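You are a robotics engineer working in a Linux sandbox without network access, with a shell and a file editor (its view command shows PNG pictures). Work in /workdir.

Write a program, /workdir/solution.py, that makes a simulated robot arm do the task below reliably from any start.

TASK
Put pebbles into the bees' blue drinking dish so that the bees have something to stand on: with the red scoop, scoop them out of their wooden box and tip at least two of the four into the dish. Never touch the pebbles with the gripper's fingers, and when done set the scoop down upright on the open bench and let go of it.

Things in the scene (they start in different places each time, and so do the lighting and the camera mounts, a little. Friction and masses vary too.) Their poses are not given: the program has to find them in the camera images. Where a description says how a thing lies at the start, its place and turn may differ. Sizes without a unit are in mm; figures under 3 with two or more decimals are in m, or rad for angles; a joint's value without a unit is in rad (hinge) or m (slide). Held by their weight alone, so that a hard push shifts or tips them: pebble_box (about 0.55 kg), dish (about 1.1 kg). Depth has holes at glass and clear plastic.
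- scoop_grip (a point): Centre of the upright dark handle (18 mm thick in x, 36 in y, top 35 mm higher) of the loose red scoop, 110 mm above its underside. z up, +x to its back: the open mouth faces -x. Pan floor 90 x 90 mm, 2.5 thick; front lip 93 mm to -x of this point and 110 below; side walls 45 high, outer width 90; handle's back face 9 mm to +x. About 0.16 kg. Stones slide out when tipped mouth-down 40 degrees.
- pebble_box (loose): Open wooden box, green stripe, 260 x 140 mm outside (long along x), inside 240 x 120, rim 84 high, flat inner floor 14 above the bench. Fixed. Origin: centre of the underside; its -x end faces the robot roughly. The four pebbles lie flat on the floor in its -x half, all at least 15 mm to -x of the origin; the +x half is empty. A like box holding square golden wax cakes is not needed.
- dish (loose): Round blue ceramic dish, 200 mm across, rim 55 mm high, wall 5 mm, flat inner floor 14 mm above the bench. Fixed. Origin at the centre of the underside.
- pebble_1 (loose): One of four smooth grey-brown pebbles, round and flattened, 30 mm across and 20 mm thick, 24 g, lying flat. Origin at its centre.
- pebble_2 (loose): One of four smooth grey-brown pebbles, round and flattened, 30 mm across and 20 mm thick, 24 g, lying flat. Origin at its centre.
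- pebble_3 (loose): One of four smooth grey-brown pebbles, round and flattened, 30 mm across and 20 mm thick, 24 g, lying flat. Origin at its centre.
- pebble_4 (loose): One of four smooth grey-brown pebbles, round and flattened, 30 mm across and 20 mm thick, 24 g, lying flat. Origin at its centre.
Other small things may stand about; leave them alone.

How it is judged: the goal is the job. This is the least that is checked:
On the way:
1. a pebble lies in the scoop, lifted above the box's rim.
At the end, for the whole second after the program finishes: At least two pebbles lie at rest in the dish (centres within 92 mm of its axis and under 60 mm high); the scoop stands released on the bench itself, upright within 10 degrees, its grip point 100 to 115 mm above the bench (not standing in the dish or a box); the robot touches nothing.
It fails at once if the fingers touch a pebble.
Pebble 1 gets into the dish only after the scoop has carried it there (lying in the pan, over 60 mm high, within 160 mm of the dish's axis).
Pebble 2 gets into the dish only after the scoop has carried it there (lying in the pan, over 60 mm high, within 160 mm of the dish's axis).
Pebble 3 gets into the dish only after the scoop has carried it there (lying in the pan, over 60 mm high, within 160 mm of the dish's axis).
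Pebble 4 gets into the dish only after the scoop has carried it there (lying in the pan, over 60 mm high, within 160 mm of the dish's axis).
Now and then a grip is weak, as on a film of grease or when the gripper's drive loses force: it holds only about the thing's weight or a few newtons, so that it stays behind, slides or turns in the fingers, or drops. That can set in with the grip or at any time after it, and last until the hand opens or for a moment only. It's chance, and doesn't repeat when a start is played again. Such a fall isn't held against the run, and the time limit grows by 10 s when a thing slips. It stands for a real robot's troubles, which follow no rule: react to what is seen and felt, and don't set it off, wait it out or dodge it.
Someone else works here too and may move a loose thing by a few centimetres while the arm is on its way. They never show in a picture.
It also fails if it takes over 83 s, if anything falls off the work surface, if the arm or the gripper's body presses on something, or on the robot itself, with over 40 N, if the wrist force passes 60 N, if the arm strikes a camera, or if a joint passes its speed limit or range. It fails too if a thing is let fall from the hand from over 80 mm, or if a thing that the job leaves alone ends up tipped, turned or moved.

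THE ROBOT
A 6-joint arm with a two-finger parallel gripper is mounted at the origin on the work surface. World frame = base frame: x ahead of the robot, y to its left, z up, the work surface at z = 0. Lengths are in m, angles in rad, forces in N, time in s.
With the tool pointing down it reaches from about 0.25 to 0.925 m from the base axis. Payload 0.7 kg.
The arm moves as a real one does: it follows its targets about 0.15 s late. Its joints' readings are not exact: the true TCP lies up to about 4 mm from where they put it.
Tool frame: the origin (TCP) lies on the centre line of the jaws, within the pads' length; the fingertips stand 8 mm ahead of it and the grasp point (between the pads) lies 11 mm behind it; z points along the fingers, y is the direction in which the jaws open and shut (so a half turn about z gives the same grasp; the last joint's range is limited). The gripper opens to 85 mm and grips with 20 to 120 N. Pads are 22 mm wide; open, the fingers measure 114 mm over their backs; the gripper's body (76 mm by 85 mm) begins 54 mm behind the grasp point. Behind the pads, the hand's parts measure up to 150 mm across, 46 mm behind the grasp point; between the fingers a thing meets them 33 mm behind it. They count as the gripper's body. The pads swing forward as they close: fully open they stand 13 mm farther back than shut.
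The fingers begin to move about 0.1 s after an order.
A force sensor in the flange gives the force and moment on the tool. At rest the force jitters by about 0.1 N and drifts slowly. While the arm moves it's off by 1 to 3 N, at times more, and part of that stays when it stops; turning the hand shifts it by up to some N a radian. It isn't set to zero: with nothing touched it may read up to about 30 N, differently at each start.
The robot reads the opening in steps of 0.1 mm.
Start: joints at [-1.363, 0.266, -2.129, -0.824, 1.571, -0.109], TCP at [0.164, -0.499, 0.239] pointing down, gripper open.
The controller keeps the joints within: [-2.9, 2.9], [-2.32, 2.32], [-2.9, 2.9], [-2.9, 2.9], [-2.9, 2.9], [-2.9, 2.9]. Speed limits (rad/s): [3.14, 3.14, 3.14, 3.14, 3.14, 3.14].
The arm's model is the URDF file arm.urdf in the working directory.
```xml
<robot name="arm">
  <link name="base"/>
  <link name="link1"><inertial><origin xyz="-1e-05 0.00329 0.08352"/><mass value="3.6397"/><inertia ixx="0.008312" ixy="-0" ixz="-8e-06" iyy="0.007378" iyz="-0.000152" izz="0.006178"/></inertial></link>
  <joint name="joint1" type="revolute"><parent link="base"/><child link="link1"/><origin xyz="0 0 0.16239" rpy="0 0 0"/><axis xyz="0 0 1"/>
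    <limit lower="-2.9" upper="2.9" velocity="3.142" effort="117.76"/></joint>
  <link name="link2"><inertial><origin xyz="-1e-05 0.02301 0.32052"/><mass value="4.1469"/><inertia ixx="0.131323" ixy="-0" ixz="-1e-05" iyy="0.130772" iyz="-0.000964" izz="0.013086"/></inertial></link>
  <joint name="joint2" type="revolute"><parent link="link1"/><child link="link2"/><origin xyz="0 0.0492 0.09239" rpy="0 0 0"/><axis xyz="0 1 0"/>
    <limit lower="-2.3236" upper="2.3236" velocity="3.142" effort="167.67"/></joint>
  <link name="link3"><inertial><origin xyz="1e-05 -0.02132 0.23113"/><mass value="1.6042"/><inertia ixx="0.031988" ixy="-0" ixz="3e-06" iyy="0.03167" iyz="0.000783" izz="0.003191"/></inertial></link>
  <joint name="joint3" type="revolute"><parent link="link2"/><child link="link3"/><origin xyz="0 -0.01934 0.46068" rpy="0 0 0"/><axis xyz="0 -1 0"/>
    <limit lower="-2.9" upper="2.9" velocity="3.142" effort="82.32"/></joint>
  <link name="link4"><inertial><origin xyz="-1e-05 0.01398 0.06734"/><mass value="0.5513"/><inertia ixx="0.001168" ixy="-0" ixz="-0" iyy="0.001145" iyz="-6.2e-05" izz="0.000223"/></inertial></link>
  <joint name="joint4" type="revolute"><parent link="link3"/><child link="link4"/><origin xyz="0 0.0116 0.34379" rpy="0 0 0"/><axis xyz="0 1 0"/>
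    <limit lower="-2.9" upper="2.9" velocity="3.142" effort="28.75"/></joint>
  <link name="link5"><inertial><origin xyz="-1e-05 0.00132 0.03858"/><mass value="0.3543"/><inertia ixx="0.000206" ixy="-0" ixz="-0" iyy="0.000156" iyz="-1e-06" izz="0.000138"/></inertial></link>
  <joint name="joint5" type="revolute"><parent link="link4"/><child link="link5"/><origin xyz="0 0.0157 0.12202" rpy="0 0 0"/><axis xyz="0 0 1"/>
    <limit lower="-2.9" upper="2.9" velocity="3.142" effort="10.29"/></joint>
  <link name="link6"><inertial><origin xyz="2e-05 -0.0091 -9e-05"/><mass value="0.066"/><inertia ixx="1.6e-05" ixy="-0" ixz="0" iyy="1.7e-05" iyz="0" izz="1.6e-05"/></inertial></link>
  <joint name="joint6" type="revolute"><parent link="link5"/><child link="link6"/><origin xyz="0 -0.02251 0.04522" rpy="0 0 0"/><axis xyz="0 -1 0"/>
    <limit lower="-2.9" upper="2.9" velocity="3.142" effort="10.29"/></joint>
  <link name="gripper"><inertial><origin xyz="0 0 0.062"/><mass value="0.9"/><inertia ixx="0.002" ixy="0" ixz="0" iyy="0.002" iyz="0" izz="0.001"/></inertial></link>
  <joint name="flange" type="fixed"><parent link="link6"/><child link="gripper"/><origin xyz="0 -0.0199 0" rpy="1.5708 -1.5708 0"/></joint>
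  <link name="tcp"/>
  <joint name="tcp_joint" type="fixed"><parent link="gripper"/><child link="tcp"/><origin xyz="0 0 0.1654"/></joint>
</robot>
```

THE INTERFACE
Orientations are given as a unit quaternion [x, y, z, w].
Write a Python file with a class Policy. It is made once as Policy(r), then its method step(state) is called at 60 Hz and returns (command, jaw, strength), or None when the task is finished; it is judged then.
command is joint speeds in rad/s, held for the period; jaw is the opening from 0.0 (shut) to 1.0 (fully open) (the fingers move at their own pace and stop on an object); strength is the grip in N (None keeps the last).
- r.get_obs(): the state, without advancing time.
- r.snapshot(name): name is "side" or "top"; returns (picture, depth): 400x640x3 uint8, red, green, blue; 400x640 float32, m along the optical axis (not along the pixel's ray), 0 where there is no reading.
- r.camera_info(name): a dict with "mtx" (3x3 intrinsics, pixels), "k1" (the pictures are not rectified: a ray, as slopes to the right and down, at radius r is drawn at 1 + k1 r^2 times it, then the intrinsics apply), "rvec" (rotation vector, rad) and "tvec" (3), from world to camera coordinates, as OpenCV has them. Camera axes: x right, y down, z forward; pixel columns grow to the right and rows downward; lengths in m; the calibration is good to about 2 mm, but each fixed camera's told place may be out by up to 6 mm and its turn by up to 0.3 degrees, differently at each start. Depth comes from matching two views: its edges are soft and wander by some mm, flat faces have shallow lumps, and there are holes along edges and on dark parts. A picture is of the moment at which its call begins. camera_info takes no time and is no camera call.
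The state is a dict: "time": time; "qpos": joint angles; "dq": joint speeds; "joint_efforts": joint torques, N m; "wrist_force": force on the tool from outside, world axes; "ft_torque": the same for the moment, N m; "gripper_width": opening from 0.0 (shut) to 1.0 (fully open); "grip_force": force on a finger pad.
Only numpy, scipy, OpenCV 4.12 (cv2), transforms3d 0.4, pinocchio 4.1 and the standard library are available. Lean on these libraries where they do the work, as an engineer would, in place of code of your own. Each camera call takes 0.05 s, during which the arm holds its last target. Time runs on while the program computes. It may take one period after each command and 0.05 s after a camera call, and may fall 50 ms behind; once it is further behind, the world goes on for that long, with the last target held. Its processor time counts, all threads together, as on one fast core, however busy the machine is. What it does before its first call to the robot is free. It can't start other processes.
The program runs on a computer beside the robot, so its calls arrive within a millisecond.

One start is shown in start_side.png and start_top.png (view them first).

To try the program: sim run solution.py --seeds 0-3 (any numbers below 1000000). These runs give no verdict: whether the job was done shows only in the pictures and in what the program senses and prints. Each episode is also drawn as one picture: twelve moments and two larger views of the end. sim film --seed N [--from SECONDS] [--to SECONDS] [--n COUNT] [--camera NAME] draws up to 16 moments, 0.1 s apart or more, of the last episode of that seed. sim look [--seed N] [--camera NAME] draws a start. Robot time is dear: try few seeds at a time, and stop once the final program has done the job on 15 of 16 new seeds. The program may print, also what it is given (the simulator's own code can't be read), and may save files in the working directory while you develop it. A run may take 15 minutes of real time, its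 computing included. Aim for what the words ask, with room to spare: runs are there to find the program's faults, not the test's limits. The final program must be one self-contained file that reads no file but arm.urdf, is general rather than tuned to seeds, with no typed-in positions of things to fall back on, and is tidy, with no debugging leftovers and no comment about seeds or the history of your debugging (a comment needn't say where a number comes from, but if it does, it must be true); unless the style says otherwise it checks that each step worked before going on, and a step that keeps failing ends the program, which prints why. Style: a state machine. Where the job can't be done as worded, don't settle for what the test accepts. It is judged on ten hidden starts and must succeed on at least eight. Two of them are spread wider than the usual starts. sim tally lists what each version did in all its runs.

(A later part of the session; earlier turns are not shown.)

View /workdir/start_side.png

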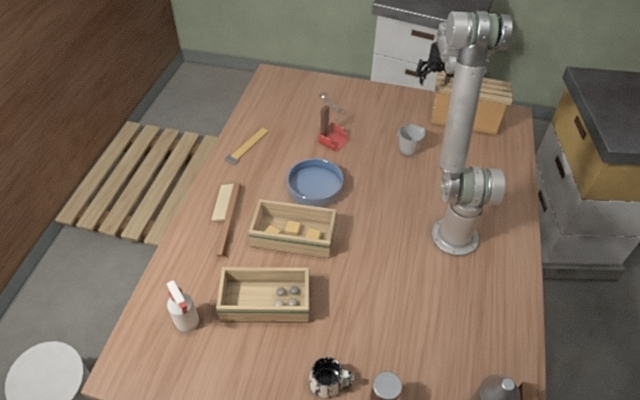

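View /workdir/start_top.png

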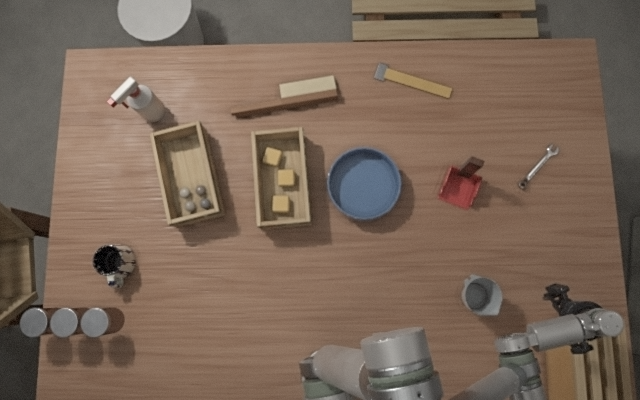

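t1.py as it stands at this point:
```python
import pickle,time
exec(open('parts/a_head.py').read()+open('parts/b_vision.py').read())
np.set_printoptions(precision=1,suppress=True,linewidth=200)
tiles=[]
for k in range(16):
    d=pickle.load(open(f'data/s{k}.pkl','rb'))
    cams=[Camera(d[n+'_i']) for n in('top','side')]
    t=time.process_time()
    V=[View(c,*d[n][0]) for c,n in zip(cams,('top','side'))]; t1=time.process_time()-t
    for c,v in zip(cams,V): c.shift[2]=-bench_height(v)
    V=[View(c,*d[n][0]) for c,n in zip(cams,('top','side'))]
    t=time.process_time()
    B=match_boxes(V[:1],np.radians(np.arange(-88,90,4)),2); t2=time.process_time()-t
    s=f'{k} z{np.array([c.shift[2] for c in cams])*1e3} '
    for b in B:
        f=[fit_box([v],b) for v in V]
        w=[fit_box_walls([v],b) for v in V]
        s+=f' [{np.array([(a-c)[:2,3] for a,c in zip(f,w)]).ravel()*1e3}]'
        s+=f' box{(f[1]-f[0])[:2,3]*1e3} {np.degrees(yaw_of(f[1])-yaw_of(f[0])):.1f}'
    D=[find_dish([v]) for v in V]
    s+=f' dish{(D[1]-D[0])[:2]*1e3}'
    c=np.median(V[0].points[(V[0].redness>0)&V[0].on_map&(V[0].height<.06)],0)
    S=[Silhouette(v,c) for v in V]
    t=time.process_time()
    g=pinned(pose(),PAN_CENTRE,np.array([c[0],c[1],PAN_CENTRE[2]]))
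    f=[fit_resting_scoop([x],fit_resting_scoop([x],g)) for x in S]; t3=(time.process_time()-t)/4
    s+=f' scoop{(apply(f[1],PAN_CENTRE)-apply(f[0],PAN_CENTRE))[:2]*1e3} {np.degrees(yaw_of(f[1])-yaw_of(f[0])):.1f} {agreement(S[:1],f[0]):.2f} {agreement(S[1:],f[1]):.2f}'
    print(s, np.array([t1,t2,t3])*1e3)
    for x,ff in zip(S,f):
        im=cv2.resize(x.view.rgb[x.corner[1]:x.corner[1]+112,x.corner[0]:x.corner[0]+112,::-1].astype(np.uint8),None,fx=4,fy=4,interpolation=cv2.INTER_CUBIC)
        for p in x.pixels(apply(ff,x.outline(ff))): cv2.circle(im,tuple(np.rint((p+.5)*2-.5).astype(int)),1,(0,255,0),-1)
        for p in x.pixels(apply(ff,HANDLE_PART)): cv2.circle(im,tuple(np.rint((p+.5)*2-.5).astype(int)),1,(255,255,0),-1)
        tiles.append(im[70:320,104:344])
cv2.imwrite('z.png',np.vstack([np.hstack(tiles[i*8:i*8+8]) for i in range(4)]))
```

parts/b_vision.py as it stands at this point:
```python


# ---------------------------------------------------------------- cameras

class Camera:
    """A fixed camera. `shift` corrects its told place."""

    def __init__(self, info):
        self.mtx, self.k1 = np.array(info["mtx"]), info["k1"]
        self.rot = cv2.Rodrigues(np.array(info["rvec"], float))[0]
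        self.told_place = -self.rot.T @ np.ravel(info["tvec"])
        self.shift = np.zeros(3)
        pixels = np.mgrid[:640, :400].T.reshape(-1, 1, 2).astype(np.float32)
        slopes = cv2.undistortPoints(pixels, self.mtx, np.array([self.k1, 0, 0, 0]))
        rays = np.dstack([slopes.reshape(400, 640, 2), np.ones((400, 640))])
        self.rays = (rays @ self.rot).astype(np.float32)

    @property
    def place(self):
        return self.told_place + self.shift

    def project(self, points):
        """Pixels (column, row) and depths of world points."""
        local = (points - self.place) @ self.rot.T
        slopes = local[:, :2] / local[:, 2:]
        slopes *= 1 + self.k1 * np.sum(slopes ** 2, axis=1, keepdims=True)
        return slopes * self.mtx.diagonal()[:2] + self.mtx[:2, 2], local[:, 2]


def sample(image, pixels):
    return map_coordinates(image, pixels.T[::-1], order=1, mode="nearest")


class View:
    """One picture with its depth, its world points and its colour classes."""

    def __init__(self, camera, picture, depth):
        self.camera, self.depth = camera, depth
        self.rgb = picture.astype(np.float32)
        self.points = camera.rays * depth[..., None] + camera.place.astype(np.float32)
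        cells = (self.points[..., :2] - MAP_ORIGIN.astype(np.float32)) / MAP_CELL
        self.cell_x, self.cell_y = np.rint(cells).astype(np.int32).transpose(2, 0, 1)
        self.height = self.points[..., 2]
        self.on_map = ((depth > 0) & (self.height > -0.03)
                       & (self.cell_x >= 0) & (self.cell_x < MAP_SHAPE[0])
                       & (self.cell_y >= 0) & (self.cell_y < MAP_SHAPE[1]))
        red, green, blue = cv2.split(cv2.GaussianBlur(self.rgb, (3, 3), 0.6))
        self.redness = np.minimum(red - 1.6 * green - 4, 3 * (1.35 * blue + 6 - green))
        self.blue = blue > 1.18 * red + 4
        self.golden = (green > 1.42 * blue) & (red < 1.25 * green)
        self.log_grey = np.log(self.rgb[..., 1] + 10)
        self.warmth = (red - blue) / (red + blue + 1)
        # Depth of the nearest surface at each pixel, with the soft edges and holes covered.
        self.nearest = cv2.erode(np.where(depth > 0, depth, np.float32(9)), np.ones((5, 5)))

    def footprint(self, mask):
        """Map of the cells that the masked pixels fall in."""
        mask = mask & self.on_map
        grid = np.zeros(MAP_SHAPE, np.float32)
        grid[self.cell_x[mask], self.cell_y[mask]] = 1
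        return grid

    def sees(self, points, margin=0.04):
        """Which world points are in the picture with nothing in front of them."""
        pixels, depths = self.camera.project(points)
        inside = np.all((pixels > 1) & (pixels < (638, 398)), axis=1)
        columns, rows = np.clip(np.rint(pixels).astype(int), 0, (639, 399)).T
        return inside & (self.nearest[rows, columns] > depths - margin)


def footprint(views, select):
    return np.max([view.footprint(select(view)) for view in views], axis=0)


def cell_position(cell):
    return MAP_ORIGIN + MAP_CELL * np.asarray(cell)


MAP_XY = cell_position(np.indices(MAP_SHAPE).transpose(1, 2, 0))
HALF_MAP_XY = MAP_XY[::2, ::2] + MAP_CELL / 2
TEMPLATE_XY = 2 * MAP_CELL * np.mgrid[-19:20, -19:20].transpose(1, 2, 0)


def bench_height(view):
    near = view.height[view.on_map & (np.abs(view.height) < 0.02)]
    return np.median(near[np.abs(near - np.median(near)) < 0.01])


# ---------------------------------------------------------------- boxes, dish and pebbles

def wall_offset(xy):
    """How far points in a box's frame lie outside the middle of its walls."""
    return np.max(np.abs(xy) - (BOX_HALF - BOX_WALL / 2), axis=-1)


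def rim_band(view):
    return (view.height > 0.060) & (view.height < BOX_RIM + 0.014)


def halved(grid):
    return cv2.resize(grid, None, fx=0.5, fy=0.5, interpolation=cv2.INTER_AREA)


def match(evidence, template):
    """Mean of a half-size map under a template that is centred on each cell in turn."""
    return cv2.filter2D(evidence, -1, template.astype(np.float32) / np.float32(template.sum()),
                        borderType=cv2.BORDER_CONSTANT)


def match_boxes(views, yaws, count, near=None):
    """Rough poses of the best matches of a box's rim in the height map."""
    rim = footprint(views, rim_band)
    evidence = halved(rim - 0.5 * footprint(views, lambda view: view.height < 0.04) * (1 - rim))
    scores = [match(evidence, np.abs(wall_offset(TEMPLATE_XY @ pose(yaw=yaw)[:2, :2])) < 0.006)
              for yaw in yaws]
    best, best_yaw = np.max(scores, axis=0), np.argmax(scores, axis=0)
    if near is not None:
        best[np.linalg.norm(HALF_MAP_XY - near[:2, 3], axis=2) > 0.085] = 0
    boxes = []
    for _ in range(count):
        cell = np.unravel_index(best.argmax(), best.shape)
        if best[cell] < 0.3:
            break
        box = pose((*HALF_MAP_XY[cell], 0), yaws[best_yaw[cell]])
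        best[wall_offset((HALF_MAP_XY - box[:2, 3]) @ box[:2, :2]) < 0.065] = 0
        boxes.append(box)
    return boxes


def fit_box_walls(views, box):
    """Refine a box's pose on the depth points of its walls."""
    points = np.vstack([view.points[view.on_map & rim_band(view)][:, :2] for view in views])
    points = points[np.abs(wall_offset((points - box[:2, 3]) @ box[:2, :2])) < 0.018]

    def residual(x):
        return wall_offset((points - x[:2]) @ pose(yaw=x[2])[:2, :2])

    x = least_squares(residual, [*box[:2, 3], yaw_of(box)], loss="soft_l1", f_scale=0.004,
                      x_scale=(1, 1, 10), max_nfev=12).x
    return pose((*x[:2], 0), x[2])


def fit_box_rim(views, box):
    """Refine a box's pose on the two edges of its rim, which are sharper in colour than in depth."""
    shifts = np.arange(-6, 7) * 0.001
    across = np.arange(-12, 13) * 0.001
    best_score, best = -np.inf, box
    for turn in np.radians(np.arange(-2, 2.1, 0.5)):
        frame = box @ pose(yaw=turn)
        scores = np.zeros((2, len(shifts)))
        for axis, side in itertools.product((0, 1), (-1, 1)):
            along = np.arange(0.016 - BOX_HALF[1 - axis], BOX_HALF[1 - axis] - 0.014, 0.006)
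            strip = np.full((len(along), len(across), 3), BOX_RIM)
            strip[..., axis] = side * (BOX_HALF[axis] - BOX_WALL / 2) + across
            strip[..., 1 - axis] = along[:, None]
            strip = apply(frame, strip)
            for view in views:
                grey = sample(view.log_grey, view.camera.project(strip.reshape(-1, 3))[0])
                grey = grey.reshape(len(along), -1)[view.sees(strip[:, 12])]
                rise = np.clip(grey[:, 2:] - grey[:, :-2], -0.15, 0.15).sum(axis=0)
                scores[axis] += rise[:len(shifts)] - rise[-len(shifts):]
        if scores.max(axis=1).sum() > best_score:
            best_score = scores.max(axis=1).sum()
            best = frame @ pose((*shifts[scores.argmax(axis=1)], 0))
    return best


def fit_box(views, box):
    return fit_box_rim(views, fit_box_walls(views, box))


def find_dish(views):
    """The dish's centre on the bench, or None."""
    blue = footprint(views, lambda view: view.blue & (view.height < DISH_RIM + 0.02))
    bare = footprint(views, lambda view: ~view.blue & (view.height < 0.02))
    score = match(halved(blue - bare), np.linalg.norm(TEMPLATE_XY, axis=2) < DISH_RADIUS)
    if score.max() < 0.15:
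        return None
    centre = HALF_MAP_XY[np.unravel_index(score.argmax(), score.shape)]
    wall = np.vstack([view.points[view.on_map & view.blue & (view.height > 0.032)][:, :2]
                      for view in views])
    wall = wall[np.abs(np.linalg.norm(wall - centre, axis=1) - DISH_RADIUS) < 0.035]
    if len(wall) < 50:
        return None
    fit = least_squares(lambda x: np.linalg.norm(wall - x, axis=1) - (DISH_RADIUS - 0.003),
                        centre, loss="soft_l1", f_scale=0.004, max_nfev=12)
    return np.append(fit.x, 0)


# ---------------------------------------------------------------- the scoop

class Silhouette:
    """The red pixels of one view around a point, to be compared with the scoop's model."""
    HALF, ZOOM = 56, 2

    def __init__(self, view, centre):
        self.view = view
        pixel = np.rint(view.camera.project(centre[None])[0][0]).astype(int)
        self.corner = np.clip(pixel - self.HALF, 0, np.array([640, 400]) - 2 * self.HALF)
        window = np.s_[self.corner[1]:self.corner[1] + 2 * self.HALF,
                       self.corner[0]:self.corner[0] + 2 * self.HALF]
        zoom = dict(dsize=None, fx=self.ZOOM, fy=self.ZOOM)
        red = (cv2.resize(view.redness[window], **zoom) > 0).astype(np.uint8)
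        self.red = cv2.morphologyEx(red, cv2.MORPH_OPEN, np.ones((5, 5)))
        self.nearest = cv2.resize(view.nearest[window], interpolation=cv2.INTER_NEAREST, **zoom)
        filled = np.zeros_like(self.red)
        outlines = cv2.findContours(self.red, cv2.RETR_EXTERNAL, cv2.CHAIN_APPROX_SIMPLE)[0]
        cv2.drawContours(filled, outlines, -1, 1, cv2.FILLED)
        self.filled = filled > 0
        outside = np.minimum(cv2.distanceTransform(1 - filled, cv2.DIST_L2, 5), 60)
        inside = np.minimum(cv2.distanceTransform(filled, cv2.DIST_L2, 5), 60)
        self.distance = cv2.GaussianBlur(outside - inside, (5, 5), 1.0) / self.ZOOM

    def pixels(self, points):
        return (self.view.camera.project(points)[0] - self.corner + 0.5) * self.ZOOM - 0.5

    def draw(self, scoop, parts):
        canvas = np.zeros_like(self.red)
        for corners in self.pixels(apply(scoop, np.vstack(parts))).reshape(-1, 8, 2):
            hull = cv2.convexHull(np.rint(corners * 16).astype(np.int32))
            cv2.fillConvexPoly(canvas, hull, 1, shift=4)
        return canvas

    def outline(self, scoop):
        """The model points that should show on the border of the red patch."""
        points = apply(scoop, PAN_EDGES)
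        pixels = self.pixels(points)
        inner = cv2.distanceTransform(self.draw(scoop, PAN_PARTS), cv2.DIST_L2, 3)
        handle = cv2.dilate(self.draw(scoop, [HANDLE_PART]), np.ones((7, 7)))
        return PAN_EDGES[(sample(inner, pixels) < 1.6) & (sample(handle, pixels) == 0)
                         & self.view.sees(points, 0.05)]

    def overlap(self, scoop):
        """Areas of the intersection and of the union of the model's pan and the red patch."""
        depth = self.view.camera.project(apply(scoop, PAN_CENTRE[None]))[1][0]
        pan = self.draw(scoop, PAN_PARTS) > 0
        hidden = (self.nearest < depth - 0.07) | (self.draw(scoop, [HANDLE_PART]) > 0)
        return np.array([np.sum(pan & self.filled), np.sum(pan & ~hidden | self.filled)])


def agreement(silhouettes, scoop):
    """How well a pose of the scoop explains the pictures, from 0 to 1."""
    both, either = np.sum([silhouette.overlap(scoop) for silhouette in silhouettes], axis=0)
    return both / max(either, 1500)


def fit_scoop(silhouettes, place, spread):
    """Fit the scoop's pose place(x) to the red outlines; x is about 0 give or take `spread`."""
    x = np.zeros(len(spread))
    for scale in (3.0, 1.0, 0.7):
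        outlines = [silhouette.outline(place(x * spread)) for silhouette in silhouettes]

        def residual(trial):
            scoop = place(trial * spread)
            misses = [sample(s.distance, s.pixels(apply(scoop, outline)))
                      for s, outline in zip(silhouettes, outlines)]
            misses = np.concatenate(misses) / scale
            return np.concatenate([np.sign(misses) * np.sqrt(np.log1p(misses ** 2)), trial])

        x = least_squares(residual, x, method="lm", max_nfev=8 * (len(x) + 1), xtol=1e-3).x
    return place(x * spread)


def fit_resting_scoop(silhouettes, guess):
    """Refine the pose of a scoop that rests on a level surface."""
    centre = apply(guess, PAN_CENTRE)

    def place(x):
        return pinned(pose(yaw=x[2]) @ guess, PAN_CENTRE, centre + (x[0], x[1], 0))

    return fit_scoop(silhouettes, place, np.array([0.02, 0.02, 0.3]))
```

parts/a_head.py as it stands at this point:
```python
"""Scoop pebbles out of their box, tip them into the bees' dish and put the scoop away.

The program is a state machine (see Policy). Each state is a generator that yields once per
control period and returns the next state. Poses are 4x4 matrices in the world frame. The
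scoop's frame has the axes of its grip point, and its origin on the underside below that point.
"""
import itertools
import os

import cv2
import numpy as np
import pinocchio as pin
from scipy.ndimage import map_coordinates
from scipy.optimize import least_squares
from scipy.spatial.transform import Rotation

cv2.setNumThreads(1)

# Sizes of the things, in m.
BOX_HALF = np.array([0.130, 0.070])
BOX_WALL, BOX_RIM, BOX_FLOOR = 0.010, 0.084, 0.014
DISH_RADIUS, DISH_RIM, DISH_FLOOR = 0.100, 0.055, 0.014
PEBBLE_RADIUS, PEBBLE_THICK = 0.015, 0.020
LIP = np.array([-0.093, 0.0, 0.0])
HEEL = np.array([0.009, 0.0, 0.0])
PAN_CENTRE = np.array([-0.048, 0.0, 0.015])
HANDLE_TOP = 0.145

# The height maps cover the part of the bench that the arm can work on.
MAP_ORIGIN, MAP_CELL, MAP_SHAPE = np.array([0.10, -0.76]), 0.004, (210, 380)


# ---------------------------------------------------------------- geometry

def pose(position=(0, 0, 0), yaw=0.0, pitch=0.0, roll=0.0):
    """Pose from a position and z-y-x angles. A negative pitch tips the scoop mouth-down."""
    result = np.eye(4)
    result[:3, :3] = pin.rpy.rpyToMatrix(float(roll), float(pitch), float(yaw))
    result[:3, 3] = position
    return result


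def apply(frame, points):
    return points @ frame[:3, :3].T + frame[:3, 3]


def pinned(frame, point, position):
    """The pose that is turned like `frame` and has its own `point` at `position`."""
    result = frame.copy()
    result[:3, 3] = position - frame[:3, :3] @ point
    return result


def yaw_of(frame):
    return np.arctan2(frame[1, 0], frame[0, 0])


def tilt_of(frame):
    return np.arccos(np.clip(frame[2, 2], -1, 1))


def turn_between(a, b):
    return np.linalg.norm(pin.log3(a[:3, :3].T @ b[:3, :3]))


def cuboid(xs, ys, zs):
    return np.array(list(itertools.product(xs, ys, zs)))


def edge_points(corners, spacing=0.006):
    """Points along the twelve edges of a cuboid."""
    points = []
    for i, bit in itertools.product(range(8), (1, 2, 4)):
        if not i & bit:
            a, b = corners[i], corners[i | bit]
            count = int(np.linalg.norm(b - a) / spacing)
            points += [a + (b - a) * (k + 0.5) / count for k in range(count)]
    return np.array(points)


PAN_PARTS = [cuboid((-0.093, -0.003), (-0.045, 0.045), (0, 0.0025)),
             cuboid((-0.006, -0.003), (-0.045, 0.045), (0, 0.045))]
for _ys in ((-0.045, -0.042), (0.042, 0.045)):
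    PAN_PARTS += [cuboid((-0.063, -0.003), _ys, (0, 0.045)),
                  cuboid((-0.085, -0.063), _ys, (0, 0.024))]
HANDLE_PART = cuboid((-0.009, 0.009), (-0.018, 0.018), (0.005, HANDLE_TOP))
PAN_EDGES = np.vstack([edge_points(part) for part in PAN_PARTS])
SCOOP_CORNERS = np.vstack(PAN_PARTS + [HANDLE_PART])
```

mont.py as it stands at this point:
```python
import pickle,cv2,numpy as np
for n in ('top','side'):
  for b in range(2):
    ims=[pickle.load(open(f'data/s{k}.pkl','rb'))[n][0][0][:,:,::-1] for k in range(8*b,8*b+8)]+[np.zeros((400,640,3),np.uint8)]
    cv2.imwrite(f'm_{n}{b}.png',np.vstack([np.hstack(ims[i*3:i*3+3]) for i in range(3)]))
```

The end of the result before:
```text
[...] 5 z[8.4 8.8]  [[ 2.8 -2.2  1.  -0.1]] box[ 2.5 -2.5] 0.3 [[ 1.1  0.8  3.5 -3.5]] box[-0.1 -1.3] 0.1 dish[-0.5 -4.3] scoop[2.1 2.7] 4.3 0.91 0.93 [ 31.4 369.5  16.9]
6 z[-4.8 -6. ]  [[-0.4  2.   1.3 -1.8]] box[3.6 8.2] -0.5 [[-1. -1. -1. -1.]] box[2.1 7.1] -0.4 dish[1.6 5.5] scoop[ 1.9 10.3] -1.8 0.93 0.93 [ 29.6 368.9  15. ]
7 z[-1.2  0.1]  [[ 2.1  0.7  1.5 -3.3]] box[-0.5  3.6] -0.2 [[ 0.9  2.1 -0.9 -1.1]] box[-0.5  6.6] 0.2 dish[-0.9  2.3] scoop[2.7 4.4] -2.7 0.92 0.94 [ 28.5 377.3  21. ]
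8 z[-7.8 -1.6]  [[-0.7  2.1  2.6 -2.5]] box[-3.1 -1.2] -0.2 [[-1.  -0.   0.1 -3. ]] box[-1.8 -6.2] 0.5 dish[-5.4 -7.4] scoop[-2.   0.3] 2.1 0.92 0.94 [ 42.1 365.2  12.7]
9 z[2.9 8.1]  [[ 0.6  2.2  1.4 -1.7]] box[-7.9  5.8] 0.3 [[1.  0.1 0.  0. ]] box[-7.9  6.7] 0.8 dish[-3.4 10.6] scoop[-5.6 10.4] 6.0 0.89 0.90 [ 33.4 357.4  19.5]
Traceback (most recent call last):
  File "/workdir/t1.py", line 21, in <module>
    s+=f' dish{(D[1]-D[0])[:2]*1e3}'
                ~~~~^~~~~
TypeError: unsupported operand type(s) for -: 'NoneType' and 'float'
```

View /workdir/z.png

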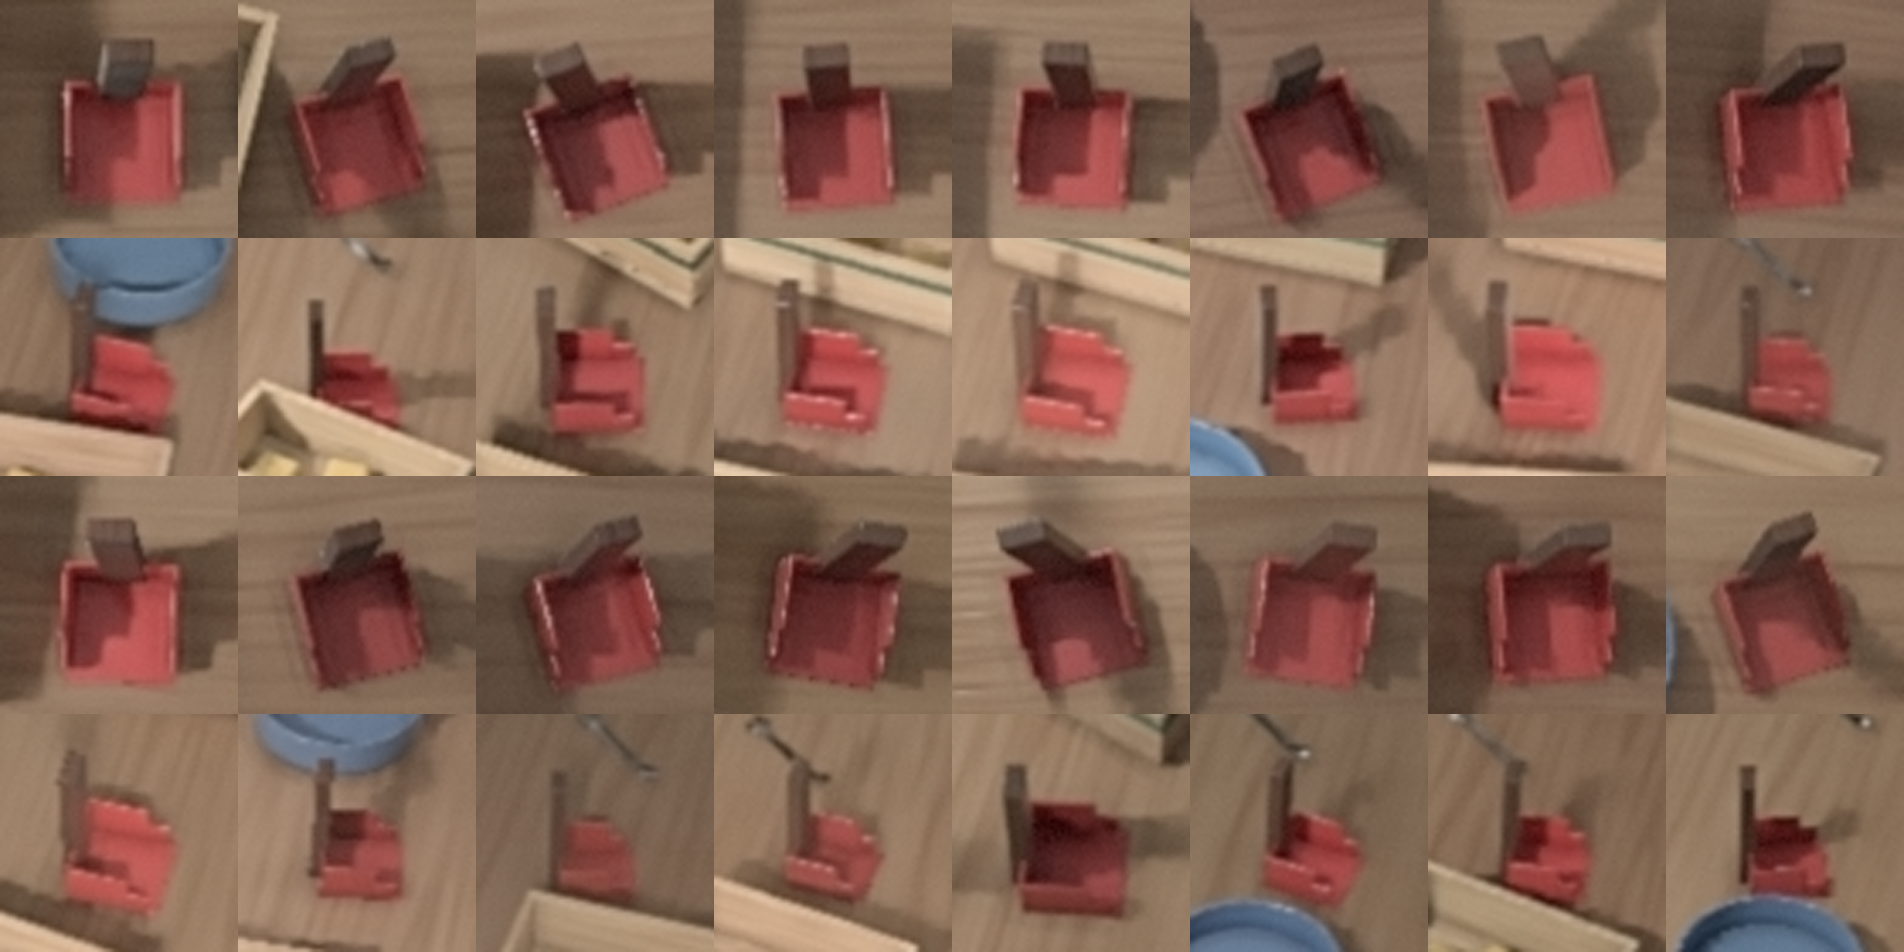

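```bash
cd /workdir; python - <<'E'
s=open('parts/b_vision.py').read()
a=s.index('    return cv2.filter2D(evidence'); b=s.index('def match_boxes')
s=s[:a]+'''    return fftconvolve(evidence, template[::-1, ::-1].astype(np.float32), "same") / template.sum()


'''+s[b:]
open('parts/b_vision.py','w').write(s)
s=open('parts/a_head.py').read()
s=s.replace('from scipy.spatial','from scipy.signal import fftconvolve\nfrom scipy.spatial')
open('parts/a_head.py','w').write(s)
E
cat > t2.py <<'E'
import pickle,time
exec(open('parts/a_head.py').read()+open('parts/b_vision.py').read())
np.set_printoptions(precision=2,suppress=True,linewidth=200)
tiles=[]
for k in range(16):
    d=pickle.load(open(f'data/s{k}.pkl','rb'))
    cams=[Camera(d[n+'_i']) for n in('top','side')]
    V=[View(c,*d[n][0]) for c,n in zip(cams,('top','side'))]
    D=find_dish(V[:1])
    print(k,D,[np.percentile(v.warmth[v.on_map&(np.linalg.norm(v.points[...,:2]-D[:2],axis=2)<.085)],[5,50,95]) for v in V], np.percentile(V[0].warmth[V[0].on_map&(V[0].height<.01)],[5,50,95]))
    B=[fit_box(V[:1],b) for b in match_boxes(V[:1],np.radians(np.arange(-88,90,4)),2)]
    B.sort(key=lambda b:np.sum(V[0].golden&(wall_offset((V[0].points[...,:2]-b[:2,3])@b[:2,:2])<-.012)))
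    print('   ',[(np.sum(V[0].golden&(wall_offset((V[0].points[...,:2]-b[:2,3])@b[:2,:2])<-.012)),b[:2,3],np.degrees(yaw_of(b)).round()) for b in B])
    g=np.dstack([np.mgrid[-.14:.14:.001,-.08:.08:.001].transpose(1,2,0),np.full((281,160),.028)[:len(np.arange(-.14,.14,.001))]]) if 0 else np.stack(np.meshgrid(np.arange(-140,20)*.001,np.arange(-75,75)*.001,[.028],indexing='ij'),-1)[:,:,0]
    for v in V:
        px=v.camera.project(apply(B[0],g.reshape(-1,3)))[0].reshape(*g.shape[:2],2).astype(np.float32)
        im=cv2.remap(v.rgb,px,None,1)[:,:,::-1].astype(np.uint8)
        w=cv2.applyColorMap(np.clip(cv2.remap(v.warmth,px,None,1)/.35*255,0,255).astype(np.uint8),cv2.COLORMAP_TURBO)
        tiles+= [im,w]
cv2.imwrite('z.png',np.vstack([np.hstack(tiles[i*12:i*12+12]) for i in range(5)]))
E
OMP_NUM_THREADS=1 python t2.py
```

View /workdir/z.png

```text
0 [ 0.48 -0.29  0.  ] [array([-0.18, -0.16, -0.15]), array([-0.21, -0.18, -0.16])] [0.15 0.2  0.24]
    [(np.int64(0), array([0.52, 0.32]), np.float64(-9.0)), (np.int64(447), array([0.5 , 0.11]), np.float64(4.0))]
1 [0.42 0.33 0.  ] [array([-0.18, -0.17, -0.16]), array([-0.19, -0.18, -0.14])] [0.15 0.2  0.24]
    [(np.int64(0), array([0.52, 0.1 ]), np.float64(1.0)), (np.int64(564), array([ 0.48, -0.11]), np.float64(-18.0))]
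2 [ 0.48 -0.33  0.  ] [array([-0.2 , -0.18, -0.17]), array([-0.23, -0.2 , -0.18])] [0.15 0.2  0.24]
    [(np.int64(0), array([0.44, 0.38]), np.float64(-5.0)), (np.int64(548), array([ 0.51, -0.08]), np.float64(-21.0))]
3 [ 0.43 -0.37  0.  ] [array([-0.18, -0.16, -0.15]), array([-0.22, -0.19, -0.17])] [0.13 0.19 0.22]
    [(np.int64(0), array([0.51, 0.29]), np.float64(-0.0)), (np.int64(649), array([ 0.52, -0.15]), np.float64(-6.0))]
4 [ 0.46 -0.27  0.  ] [array([-0.16, -0.14, -0.11]), array([-0.17, -0.15, -0.06])] [0.11 0.19 0.22]
    [(np.int64(0), array([0.45, 0.37]), np.float64(3.0)), (np.int64(612), array([ 0.48, -0.06]), np.float64(-7.0))]
5 [0.53 0.1  0.  ] [array([-0.21, -0.19, -0.18]), array([-0.19, -0.15, -0.14])] [0.1  0.19 0.22]
    [(np.int64(0), array([ 0.49, -0.36]), np.float64(-5.0)), (np.int64(283), array([0.48, 0.32]), np.float64(-8.0))]
6 [ 0.42 -0.33  0.  ] [array([-0.16, -0.15, -0.11]), array([-0.23, -0.19, -0.17])] [0.18 0.2  0.22]
    [(np.int64(0), array([ 0.51, -0.1 ]), np.float64(1.0)), (np.int64(465), array([0.5 , 0.36]), np.float64(11.0))]
7 [0.45 0.18 0.  ] [array([-0.2 , -0.19, -0.17]), array([-0.21, -0.19, -0.17])] [0.14 0.2  0.22]
    [(np.int64(0), array([ 0.5 , -0.14]), np.float64(-9.0)), (np.int64(388), array([0.47, 0.38]), np.float64(4.0))]
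8 [ 0.44 -0.37  0.  ] [array([-0.19, -0.17, -0.16]), array([-0.16, -0.14, -0.03])] [0.16 0.2  0.24]
    [(np.int64(0), array([ 0.46, -0.17]), np.float64(1.0)), (np.int64(320), array([0.55, 0.34]), np.float64(-9.0))]
9 [ 0.49 -0.38  0.  ] [array([-0.17, -0.16, -0.14]), array([-0.18, -0.16, -0.13])] [0.1  0.19 0.22]
    [(np.int64(0), array([0.53, 0.12]), np.float64(4.0)), (np.int64(92), array([0.52, 0.36]), np.float64(12.0))]
10 [0.52 0.07 0.  ] [array([-0.17, -0.16, -0.11]), array([-0.11, -0.09, -0.05])] [0.13 0.19 0.21]
    [(np.int64(0), array([0.52, 0.37]), np.float64(-5.0)), (np.int64(543), array([ 0.45, -0.13]), np.float64(-2.0))]
11 [0.5  0.28 0.  ] [array([-0.19, -0.18, -0.16]), array([-0.15, -0.14, -0.09])] [0.15 0.21 0.25]
    [(np.int64(0), array([ 0.47, -0.16]), np.float64(-13.0)), (np.int64(537), array([0.47, 0.07]), np.float64(-26.0))]
12 [ 0.41 -0.34  0.  ] [array([-0.19, -0.17, -0.16]), array([-0.21, -0.17, -0.15])] [0.15 0.2  0.22]
    [(np.int64(0), array([ 0.53, -0.08]), np.float64(-5.0)), (np.int64(507), array([0.5 , 0.14]), np.float64(-21.0))]
13 [ 0.49 -0.11  0.  ] [array([-0.18, -0.17, -0.14]), array([-0.22, -0.16, -0.09])] [0.14 0.19 0.22]
    [(np.int64(0), array([0.53, 0.09]), np.float64(-5.0)), (np.int64(139), array([0.43, 0.34]), np.float64(4.0))]
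14 [0.46 0.06 0.  ] [array([-0.18, -0.17, -0.15]), array([-0.17, -0.15, -0.13])] [0.15 0.21 0.25]
    [(np.int64(0), array([0.54, 0.29]), np.float64(5.0)), (np.int64(653), array([ 0.45, -0.15]), np.float64(-15.0))]
15 [ 0.51 -0.06  0.  ] [array([-0.15, -0.15, -0.09]), array([-0.24, -0.17, -0.12])] [0.16 0.2  0.23]
    [(np.int64(0), array([0.51, 0.34]), np.float64(-9.0)), (np.int64(268), array([0.49, 0.16]), np.float64(-3.0))]
```

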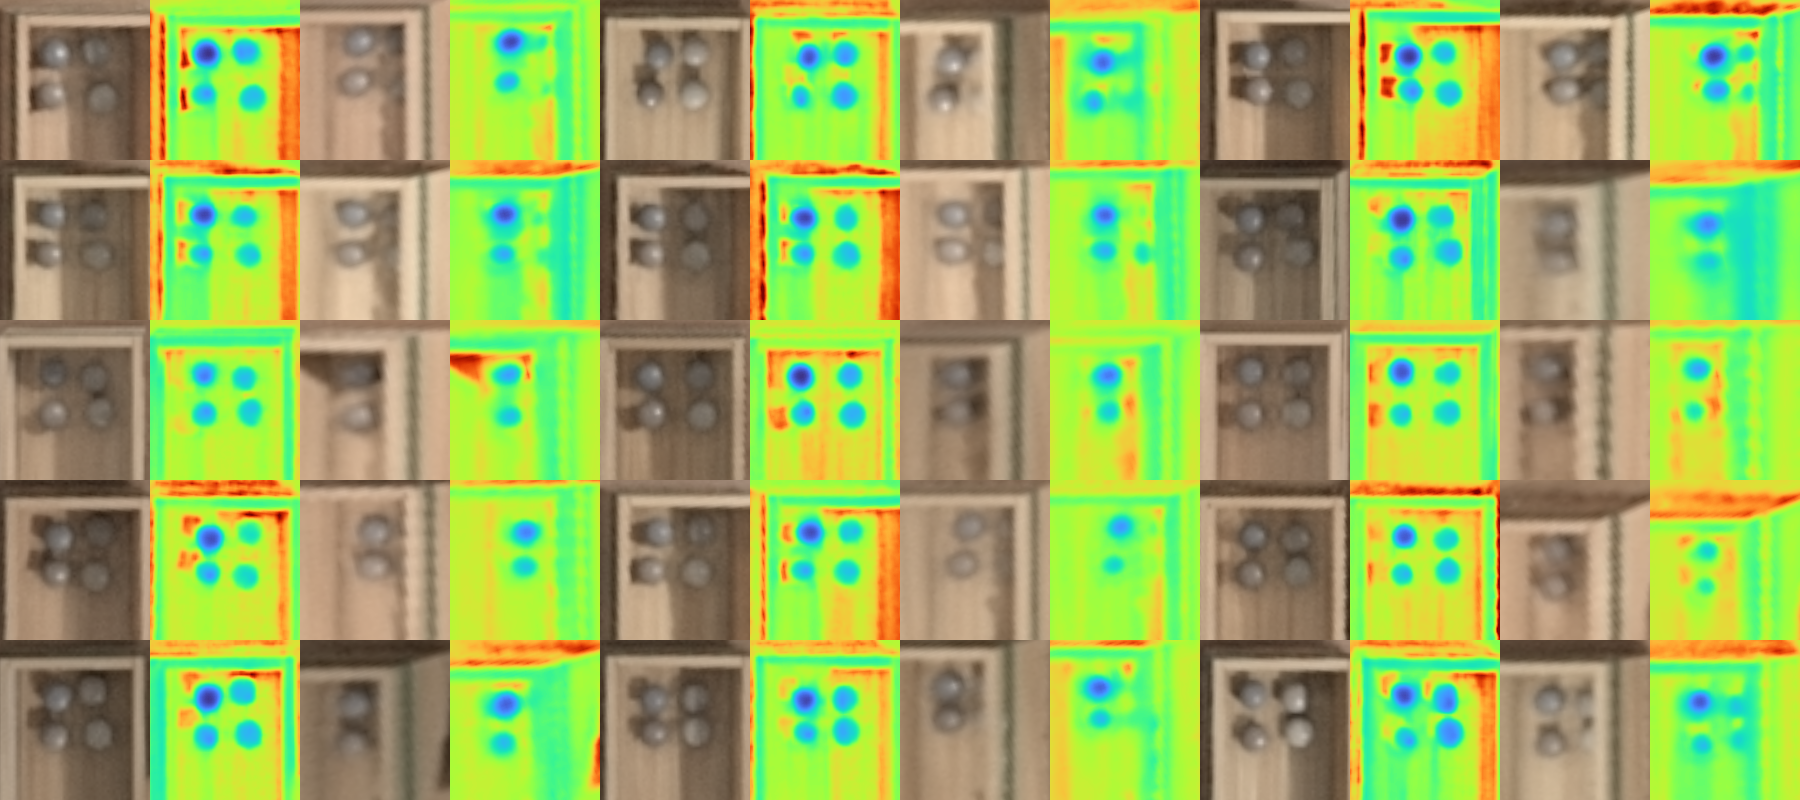

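```bash
cd /workdir; python - <<'E'
s=open('parts/b_vision.py').read()
s=s.replace("        self.blue = blue > 1.18 * red + 4\n","")
s=s.replace("(red + blue + 1)\n","(red + blue + 1)\n        self.blue = self.warmth < -0.05\n")
s=s.replace('''# ---------------------------------------------------------------- the scoop
''','''def find_pebbles(views, frame, half_size, floor, contrast, round_floor=False):
    """Places in `frame` of the pebbles on a floor, as blobs that differ from it in warmth."""
    step = 0.002
    axes = [np.arange(-half, half + step / 2, step) for half in half_size]
    grid = np.stack(np.meshgrid(*axes, [floor + PEBBLE_THICK * 0.6], indexing="ij"), -1)[:, :, 0]
    points = apply(frame, grid.reshape(-1, 3))
    inside = np.linalg.norm(grid[..., :2], axis=2) < (half_size[0] if round_floor else np.inf)
    found = []
    for view in views:
        seen = view.sees(points, 0.035).reshape(inside.shape) & inside
        if seen.sum() < 100:
            continue
        warmth = sample(view.warmth, view.camera.project(points)[0]).reshape(inside.shape)
        floor_warmth = np.percentile(warmth[seen], 35 if contrast > 0 else 65)
        unlike = np.clip((warmth - floor_warmth) / contrast, 0, 2) * seen
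        disc = cv2.getStructuringElement(cv2.MORPH_ELLIPSE, (11, 11)).astype(float)
        score = cv2.filter2D(unlike, -1, disc / disc.sum(), borderType=cv2.BORDER_CONSTANT)
        pebbles = []
        while score.max() > 1 and len(pebbles) < 4:
            pebbles.append(grid[np.unravel_index(score.argmax(), score.shape)])
            score[np.linalg.norm(grid - pebbles[-1], axis=2) < 1.6 * PEBBLE_RADIUS] = 0
        found = max(found, pebbles, key=len)
    return np.reshape(found, (-1, 3))


def pebbles_in_box(views, box):
    return find_pebbles(views, box, BOX_HALF - BOX_WALL, BOX_FLOOR, -0.05)


def pebbles_in_dish(views, centre):
    return find_pebbles(views, pose(centre), (0.092, 0.092), DISH_FLOOR, 0.11, round_floor=True)


def pebbles_in_scoop(views, scoop):
    return find_pebbles(views, scoop @ pose((PAN_CENTRE[0], 0, 0)), (0.044, 0.042), 0.0025, -0.13)


def wax_in_box(view, box):
    golden = view.points[view.golden & view.on_map][:, :2]
    return np.sum(wall_offset((golden - box[:2, 3]) @ box[:2, :2]) < -0.012)


# ---------------------------------------------------------------- the scoop
''')
s+='''

def fit_held_scoop(silhouettes, expected):
    """Refine the pose of the scoop in the hand, where it can slide and roll between the pads."""
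    pivot = np.array([0, 0, GRASP_HEIGHT])

    def place(x):
        turned = expected @ pose(roll=x[3])
        return pinned(turned, pivot, apply(expected, pivot + x[:3]))

    return fit_scoop(silhouettes, place, np.array([0.004, 0.002, 0.003, 0.02]))


def red_patch(views):
    """The middle of the largest red patch near the bench, or None."""
    masks = [view.on_map & (view.redness > 0) & (view.height < 0.15) for view in views]
    grid = np.max([view.footprint(mask) for view, mask in zip(views, masks)], axis=0)
    density = cv2.blur(grid, (25, 25), borderType=cv2.BORDER_CONSTANT)
    if density.max() < 0.12:
        return None
    peak = MAP_XY[density > 0.9 * density.max()].mean(axis=0)
    points = np.vstack([view.points[mask] for view, mask in zip(views, masks)])
    points = points[np.linalg.norm(points[:, :2] - peak, axis=1) < 0.08]
    return points.mean(axis=0) if len(points) else None


def handle_support(views, scoop):
    """The share of the handle's free end that is not contradicted by seeing through it."""
    axis = apply(scoop, np.outer(np.linspace(0.07, HANDLE_TOP - 0.008, 8), (0, 0, 1)))
    solid = []
    for view in views:
        pixels, depths = view.camera.project(axis)
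        solid.append(sample(view.nearest, pixels) < depths + 0.012)
    return np.mean(solid)


def find_upright_scoop(views, centre, floor, yaws):
    """The best upright pose of the scoop about `centre`, and its score from 0 to 1."""
    silhouettes = [Silhouette(view, centre) for view in views]

    def score(scoop):
        return agreement(silhouettes, scoop) * (0.5 + 0.5 * handle_support(views, scoop))

    middle = np.array([centre[0], centre[1], floor + PAN_CENTRE[2]])
    guesses = sorted((pinned(pose(yaw=yaw), PAN_CENTRE, middle) for yaw in yaws), key=score)
    scoop = max((fit_resting_scoop(silhouettes, guess) for guess in guesses[-3:]), key=score)
    scoop = fit_resting_scoop(silhouettes, scoop)
    return scoop, score(scoop)
'''
open('parts/b_vision.py','w').write(s)
s=open('parts/a_head.py').read()
s=s.replace("HANDLE_TOP = 0.145\n","HANDLE_TOP = 0.145\nGRASP_HEIGHT = 0.120\n")
open('parts/a_head.py','w').write(s)
E
cat > t3.py <<'E'
import pickle,time
exec(open('parts/a_head.py').read()+open('parts/b_vision.py').read())
np.set_printoptions(precision=1,suppress=True,linewidth=200)
tiles=[]
for k in range(16):
    d=pickle.load(open(f'data/s{k}.pkl','rb'))
    cams=[Camera(d[n+'_i']) for n in('top','side')]
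    mk=lambda:[View(c,*d[n][0]) for c,n in zip(cams,('top','side'))]
    V=mk()
    for c,v in zip(cams,V): c.shift[2]=-bench_height(v)
    V=mk()
    t=time.process_time()
    B=match_boxes(V[:1],np.radians(np.arange(-88,90,4)),2); t2=time.process_time()-t
    gap=np.mean([(fit_box(V[1:],b)-fit_box(V[:1],b))[:3,3] for b in B],0)
    cams[0].shift+=gap/2;cams[1].shift-=gap/2
    V=mk(); t=time.process_time();B=[fit_box(V,b) for b in B];t3=time.process_time()-t
    D=find_dish(V)
    t=time.process_time();sc,score=find_upright_scoop(V,red_patch(V),0,np.radians(np.arange(0,360,20)));t4=time.process_time()-t
    print(k,[len(pebbles_in_box(V,b)) for b in B],[len(pebbles_in_box(V[:1],b)) for b in B],[int(wax_in_box(V[0],b)) for b in B],len(pebbles_in_dish(V,D)),len(pebbles_in_scoop(V,sc)),(find_dish(V[1:])-D)*1e3,sc[:3,3]*1e3,np.degrees(yaw_of(sc)).round(1),round(score,2),np.array([t2,t3,t4])*1e3)
    for v in V:
        x=Silhouette(v,apply(sc,PAN_CENTRE));ff=sc
        im=cv2.resize(x.view.rgb[x.corner[1]:x.corner[1]+112,x.corner[0]:x.corner[0]+112,::-1].astype(np.uint8),None,fx=4,fy=4,interpolation=cv2.INTER_CUBIC)
        for p in x.pixels(apply(ff,x.outline(ff))): cv2.circle(im,tuple(np.rint((p+.5)*2-.5).astype(int)),1,(0,255,0),-1)
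        for p in x.pixels(apply(ff,HANDLE_PART)): cv2.circle(im,tuple(np.rint((p+.5)*2-.5).astype(int)),1,(255,255,0),-1)
        tiles.append(im[50:310,104:344])
cv2.imwrite('z.png',np.vstack([np.hstack(tiles[i*8:i*8+8]) for i in range(4)]))
m=pin.buildModelFromUrdf('arm.urdf');dd=m.createData();pin.framesForwardKinematics(m,dd,d['st']['qpos']);print(dd.oMf[m.getFrameId('tcp')])
E
OMP_NUM_THREADS=1 python t3.py
```

View /workdir/z.png

```text
0 [4, 4] [4, 4] [0, 447] 0 0 [ 3.5 -1.   0. ] [489.4 -89.9   0. ] -4.3 0.92 [128.2  59.  134.5]
1 [4, 4] [4, 4] [0, 564] 0 1 [ 1.3 -1.3  0. ] [ 531.1 -271.8    0. ] 13.7 0.92 [ 62.1  65.7 119.1]
2 [4, 4] [4, 4] [0, 548] 0 0 [2.4 0.8 0. ] [522. 174.   0.] 17.4 0.88 [ 73.6  74.6 190.2]
3 [4, 4] [4, 4] [0, 649] 0 0 [-2.5 -3.   0. ] [540.8  49.9   0. ] 7.0 0.88 [ 78.8  56.9 155. ]
4 [4, 4] [4, 4] [0, 612] 1 0 [4.3 1.3 0. ] [535.8 138.    0. ] 3.2 0.91 [ 55.9  63.8 139.6]
5 [4, 4] [4, 4] [0, 283] 0 0 [-1.8 -1.2  0. ] [ 464.2 -102.2    0. ] 16.0 0.91 [ 84.5  79.2 119.9]
6 [4, 4] [4, 4] [465, 0] 0 0 [-0.8 -0.   0. ] [584.1 149.6   0. ] 12.9 0.93 [ 56.5  57.6 127.2]
7 [4, 4] [4, 4] [0, 388] 0 0 [-0.9 -1.7  0. ] [ 537.3 -341.9    0. ] 11.2 0.92 [ 45.5  57.  130.3]
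8 [4, 4] [4, 4] [320, 0] 0 0 [-0.9 -6.7  0. ] [530.6 130.6   0. ] -0.5 0.92 [ 54.9  53.  141.3]
9 [4, 4] [4, 4] [92, 0] 0 0 [2.6 2.4 0. ] [ 451.7 -144.6    0. ] 12.0 0.88 [ 65.9  58.4 178.4]
10 [4, 3] [4, 3] [0, 543] 0 0 [ 1.5 -0.4  0. ] [ 575.4 -319.     0. ] 18.8 0.81 [ 56.6  61.9 135.7]
11 [3, 4] [3, 4] [537, 0] 0 0 [ 0.3 -0.4  0. ] [ 510.1 -390.     0. ] -3.3 0.89 [ 50.6  51.7 150.2]
12 [4, 4] [4, 4] [508, 0] 0 0 [5.  1.2 0. ] [498.8 386.2   0. ] 11.5 0.88 [ 72.   53.4 127.6]
13 [4, 4] [4, 4] [139, 0] 0 0 [-1.7 -0.2  0. ] [ 497.3 -345.6    0. ] -9.4 0.87 [ 45.2  64.9 134.6]
14 [4, 4] [4, 4] [0, 653] 0 0 [-1.6 -1.2  0. ] [ 485. -358.    0.] 3.2 0.91 [ 54.7  73.9 132.5]
15 [4, 4] [4, 4] [0, 268] 0 0 [-2.3 -0.8  0. ] [ 577.9 -248.3    0. ] 18.8 0.78 [ 57.6  57.6 132.9]
  R =
    0.311513    -0.950242 -0.000270739
   -0.950241    -0.311513   0.00132185
 -0.00134041 -0.000154507    -0.999999
  p =  0.163481 -0.498571  0.238788
```

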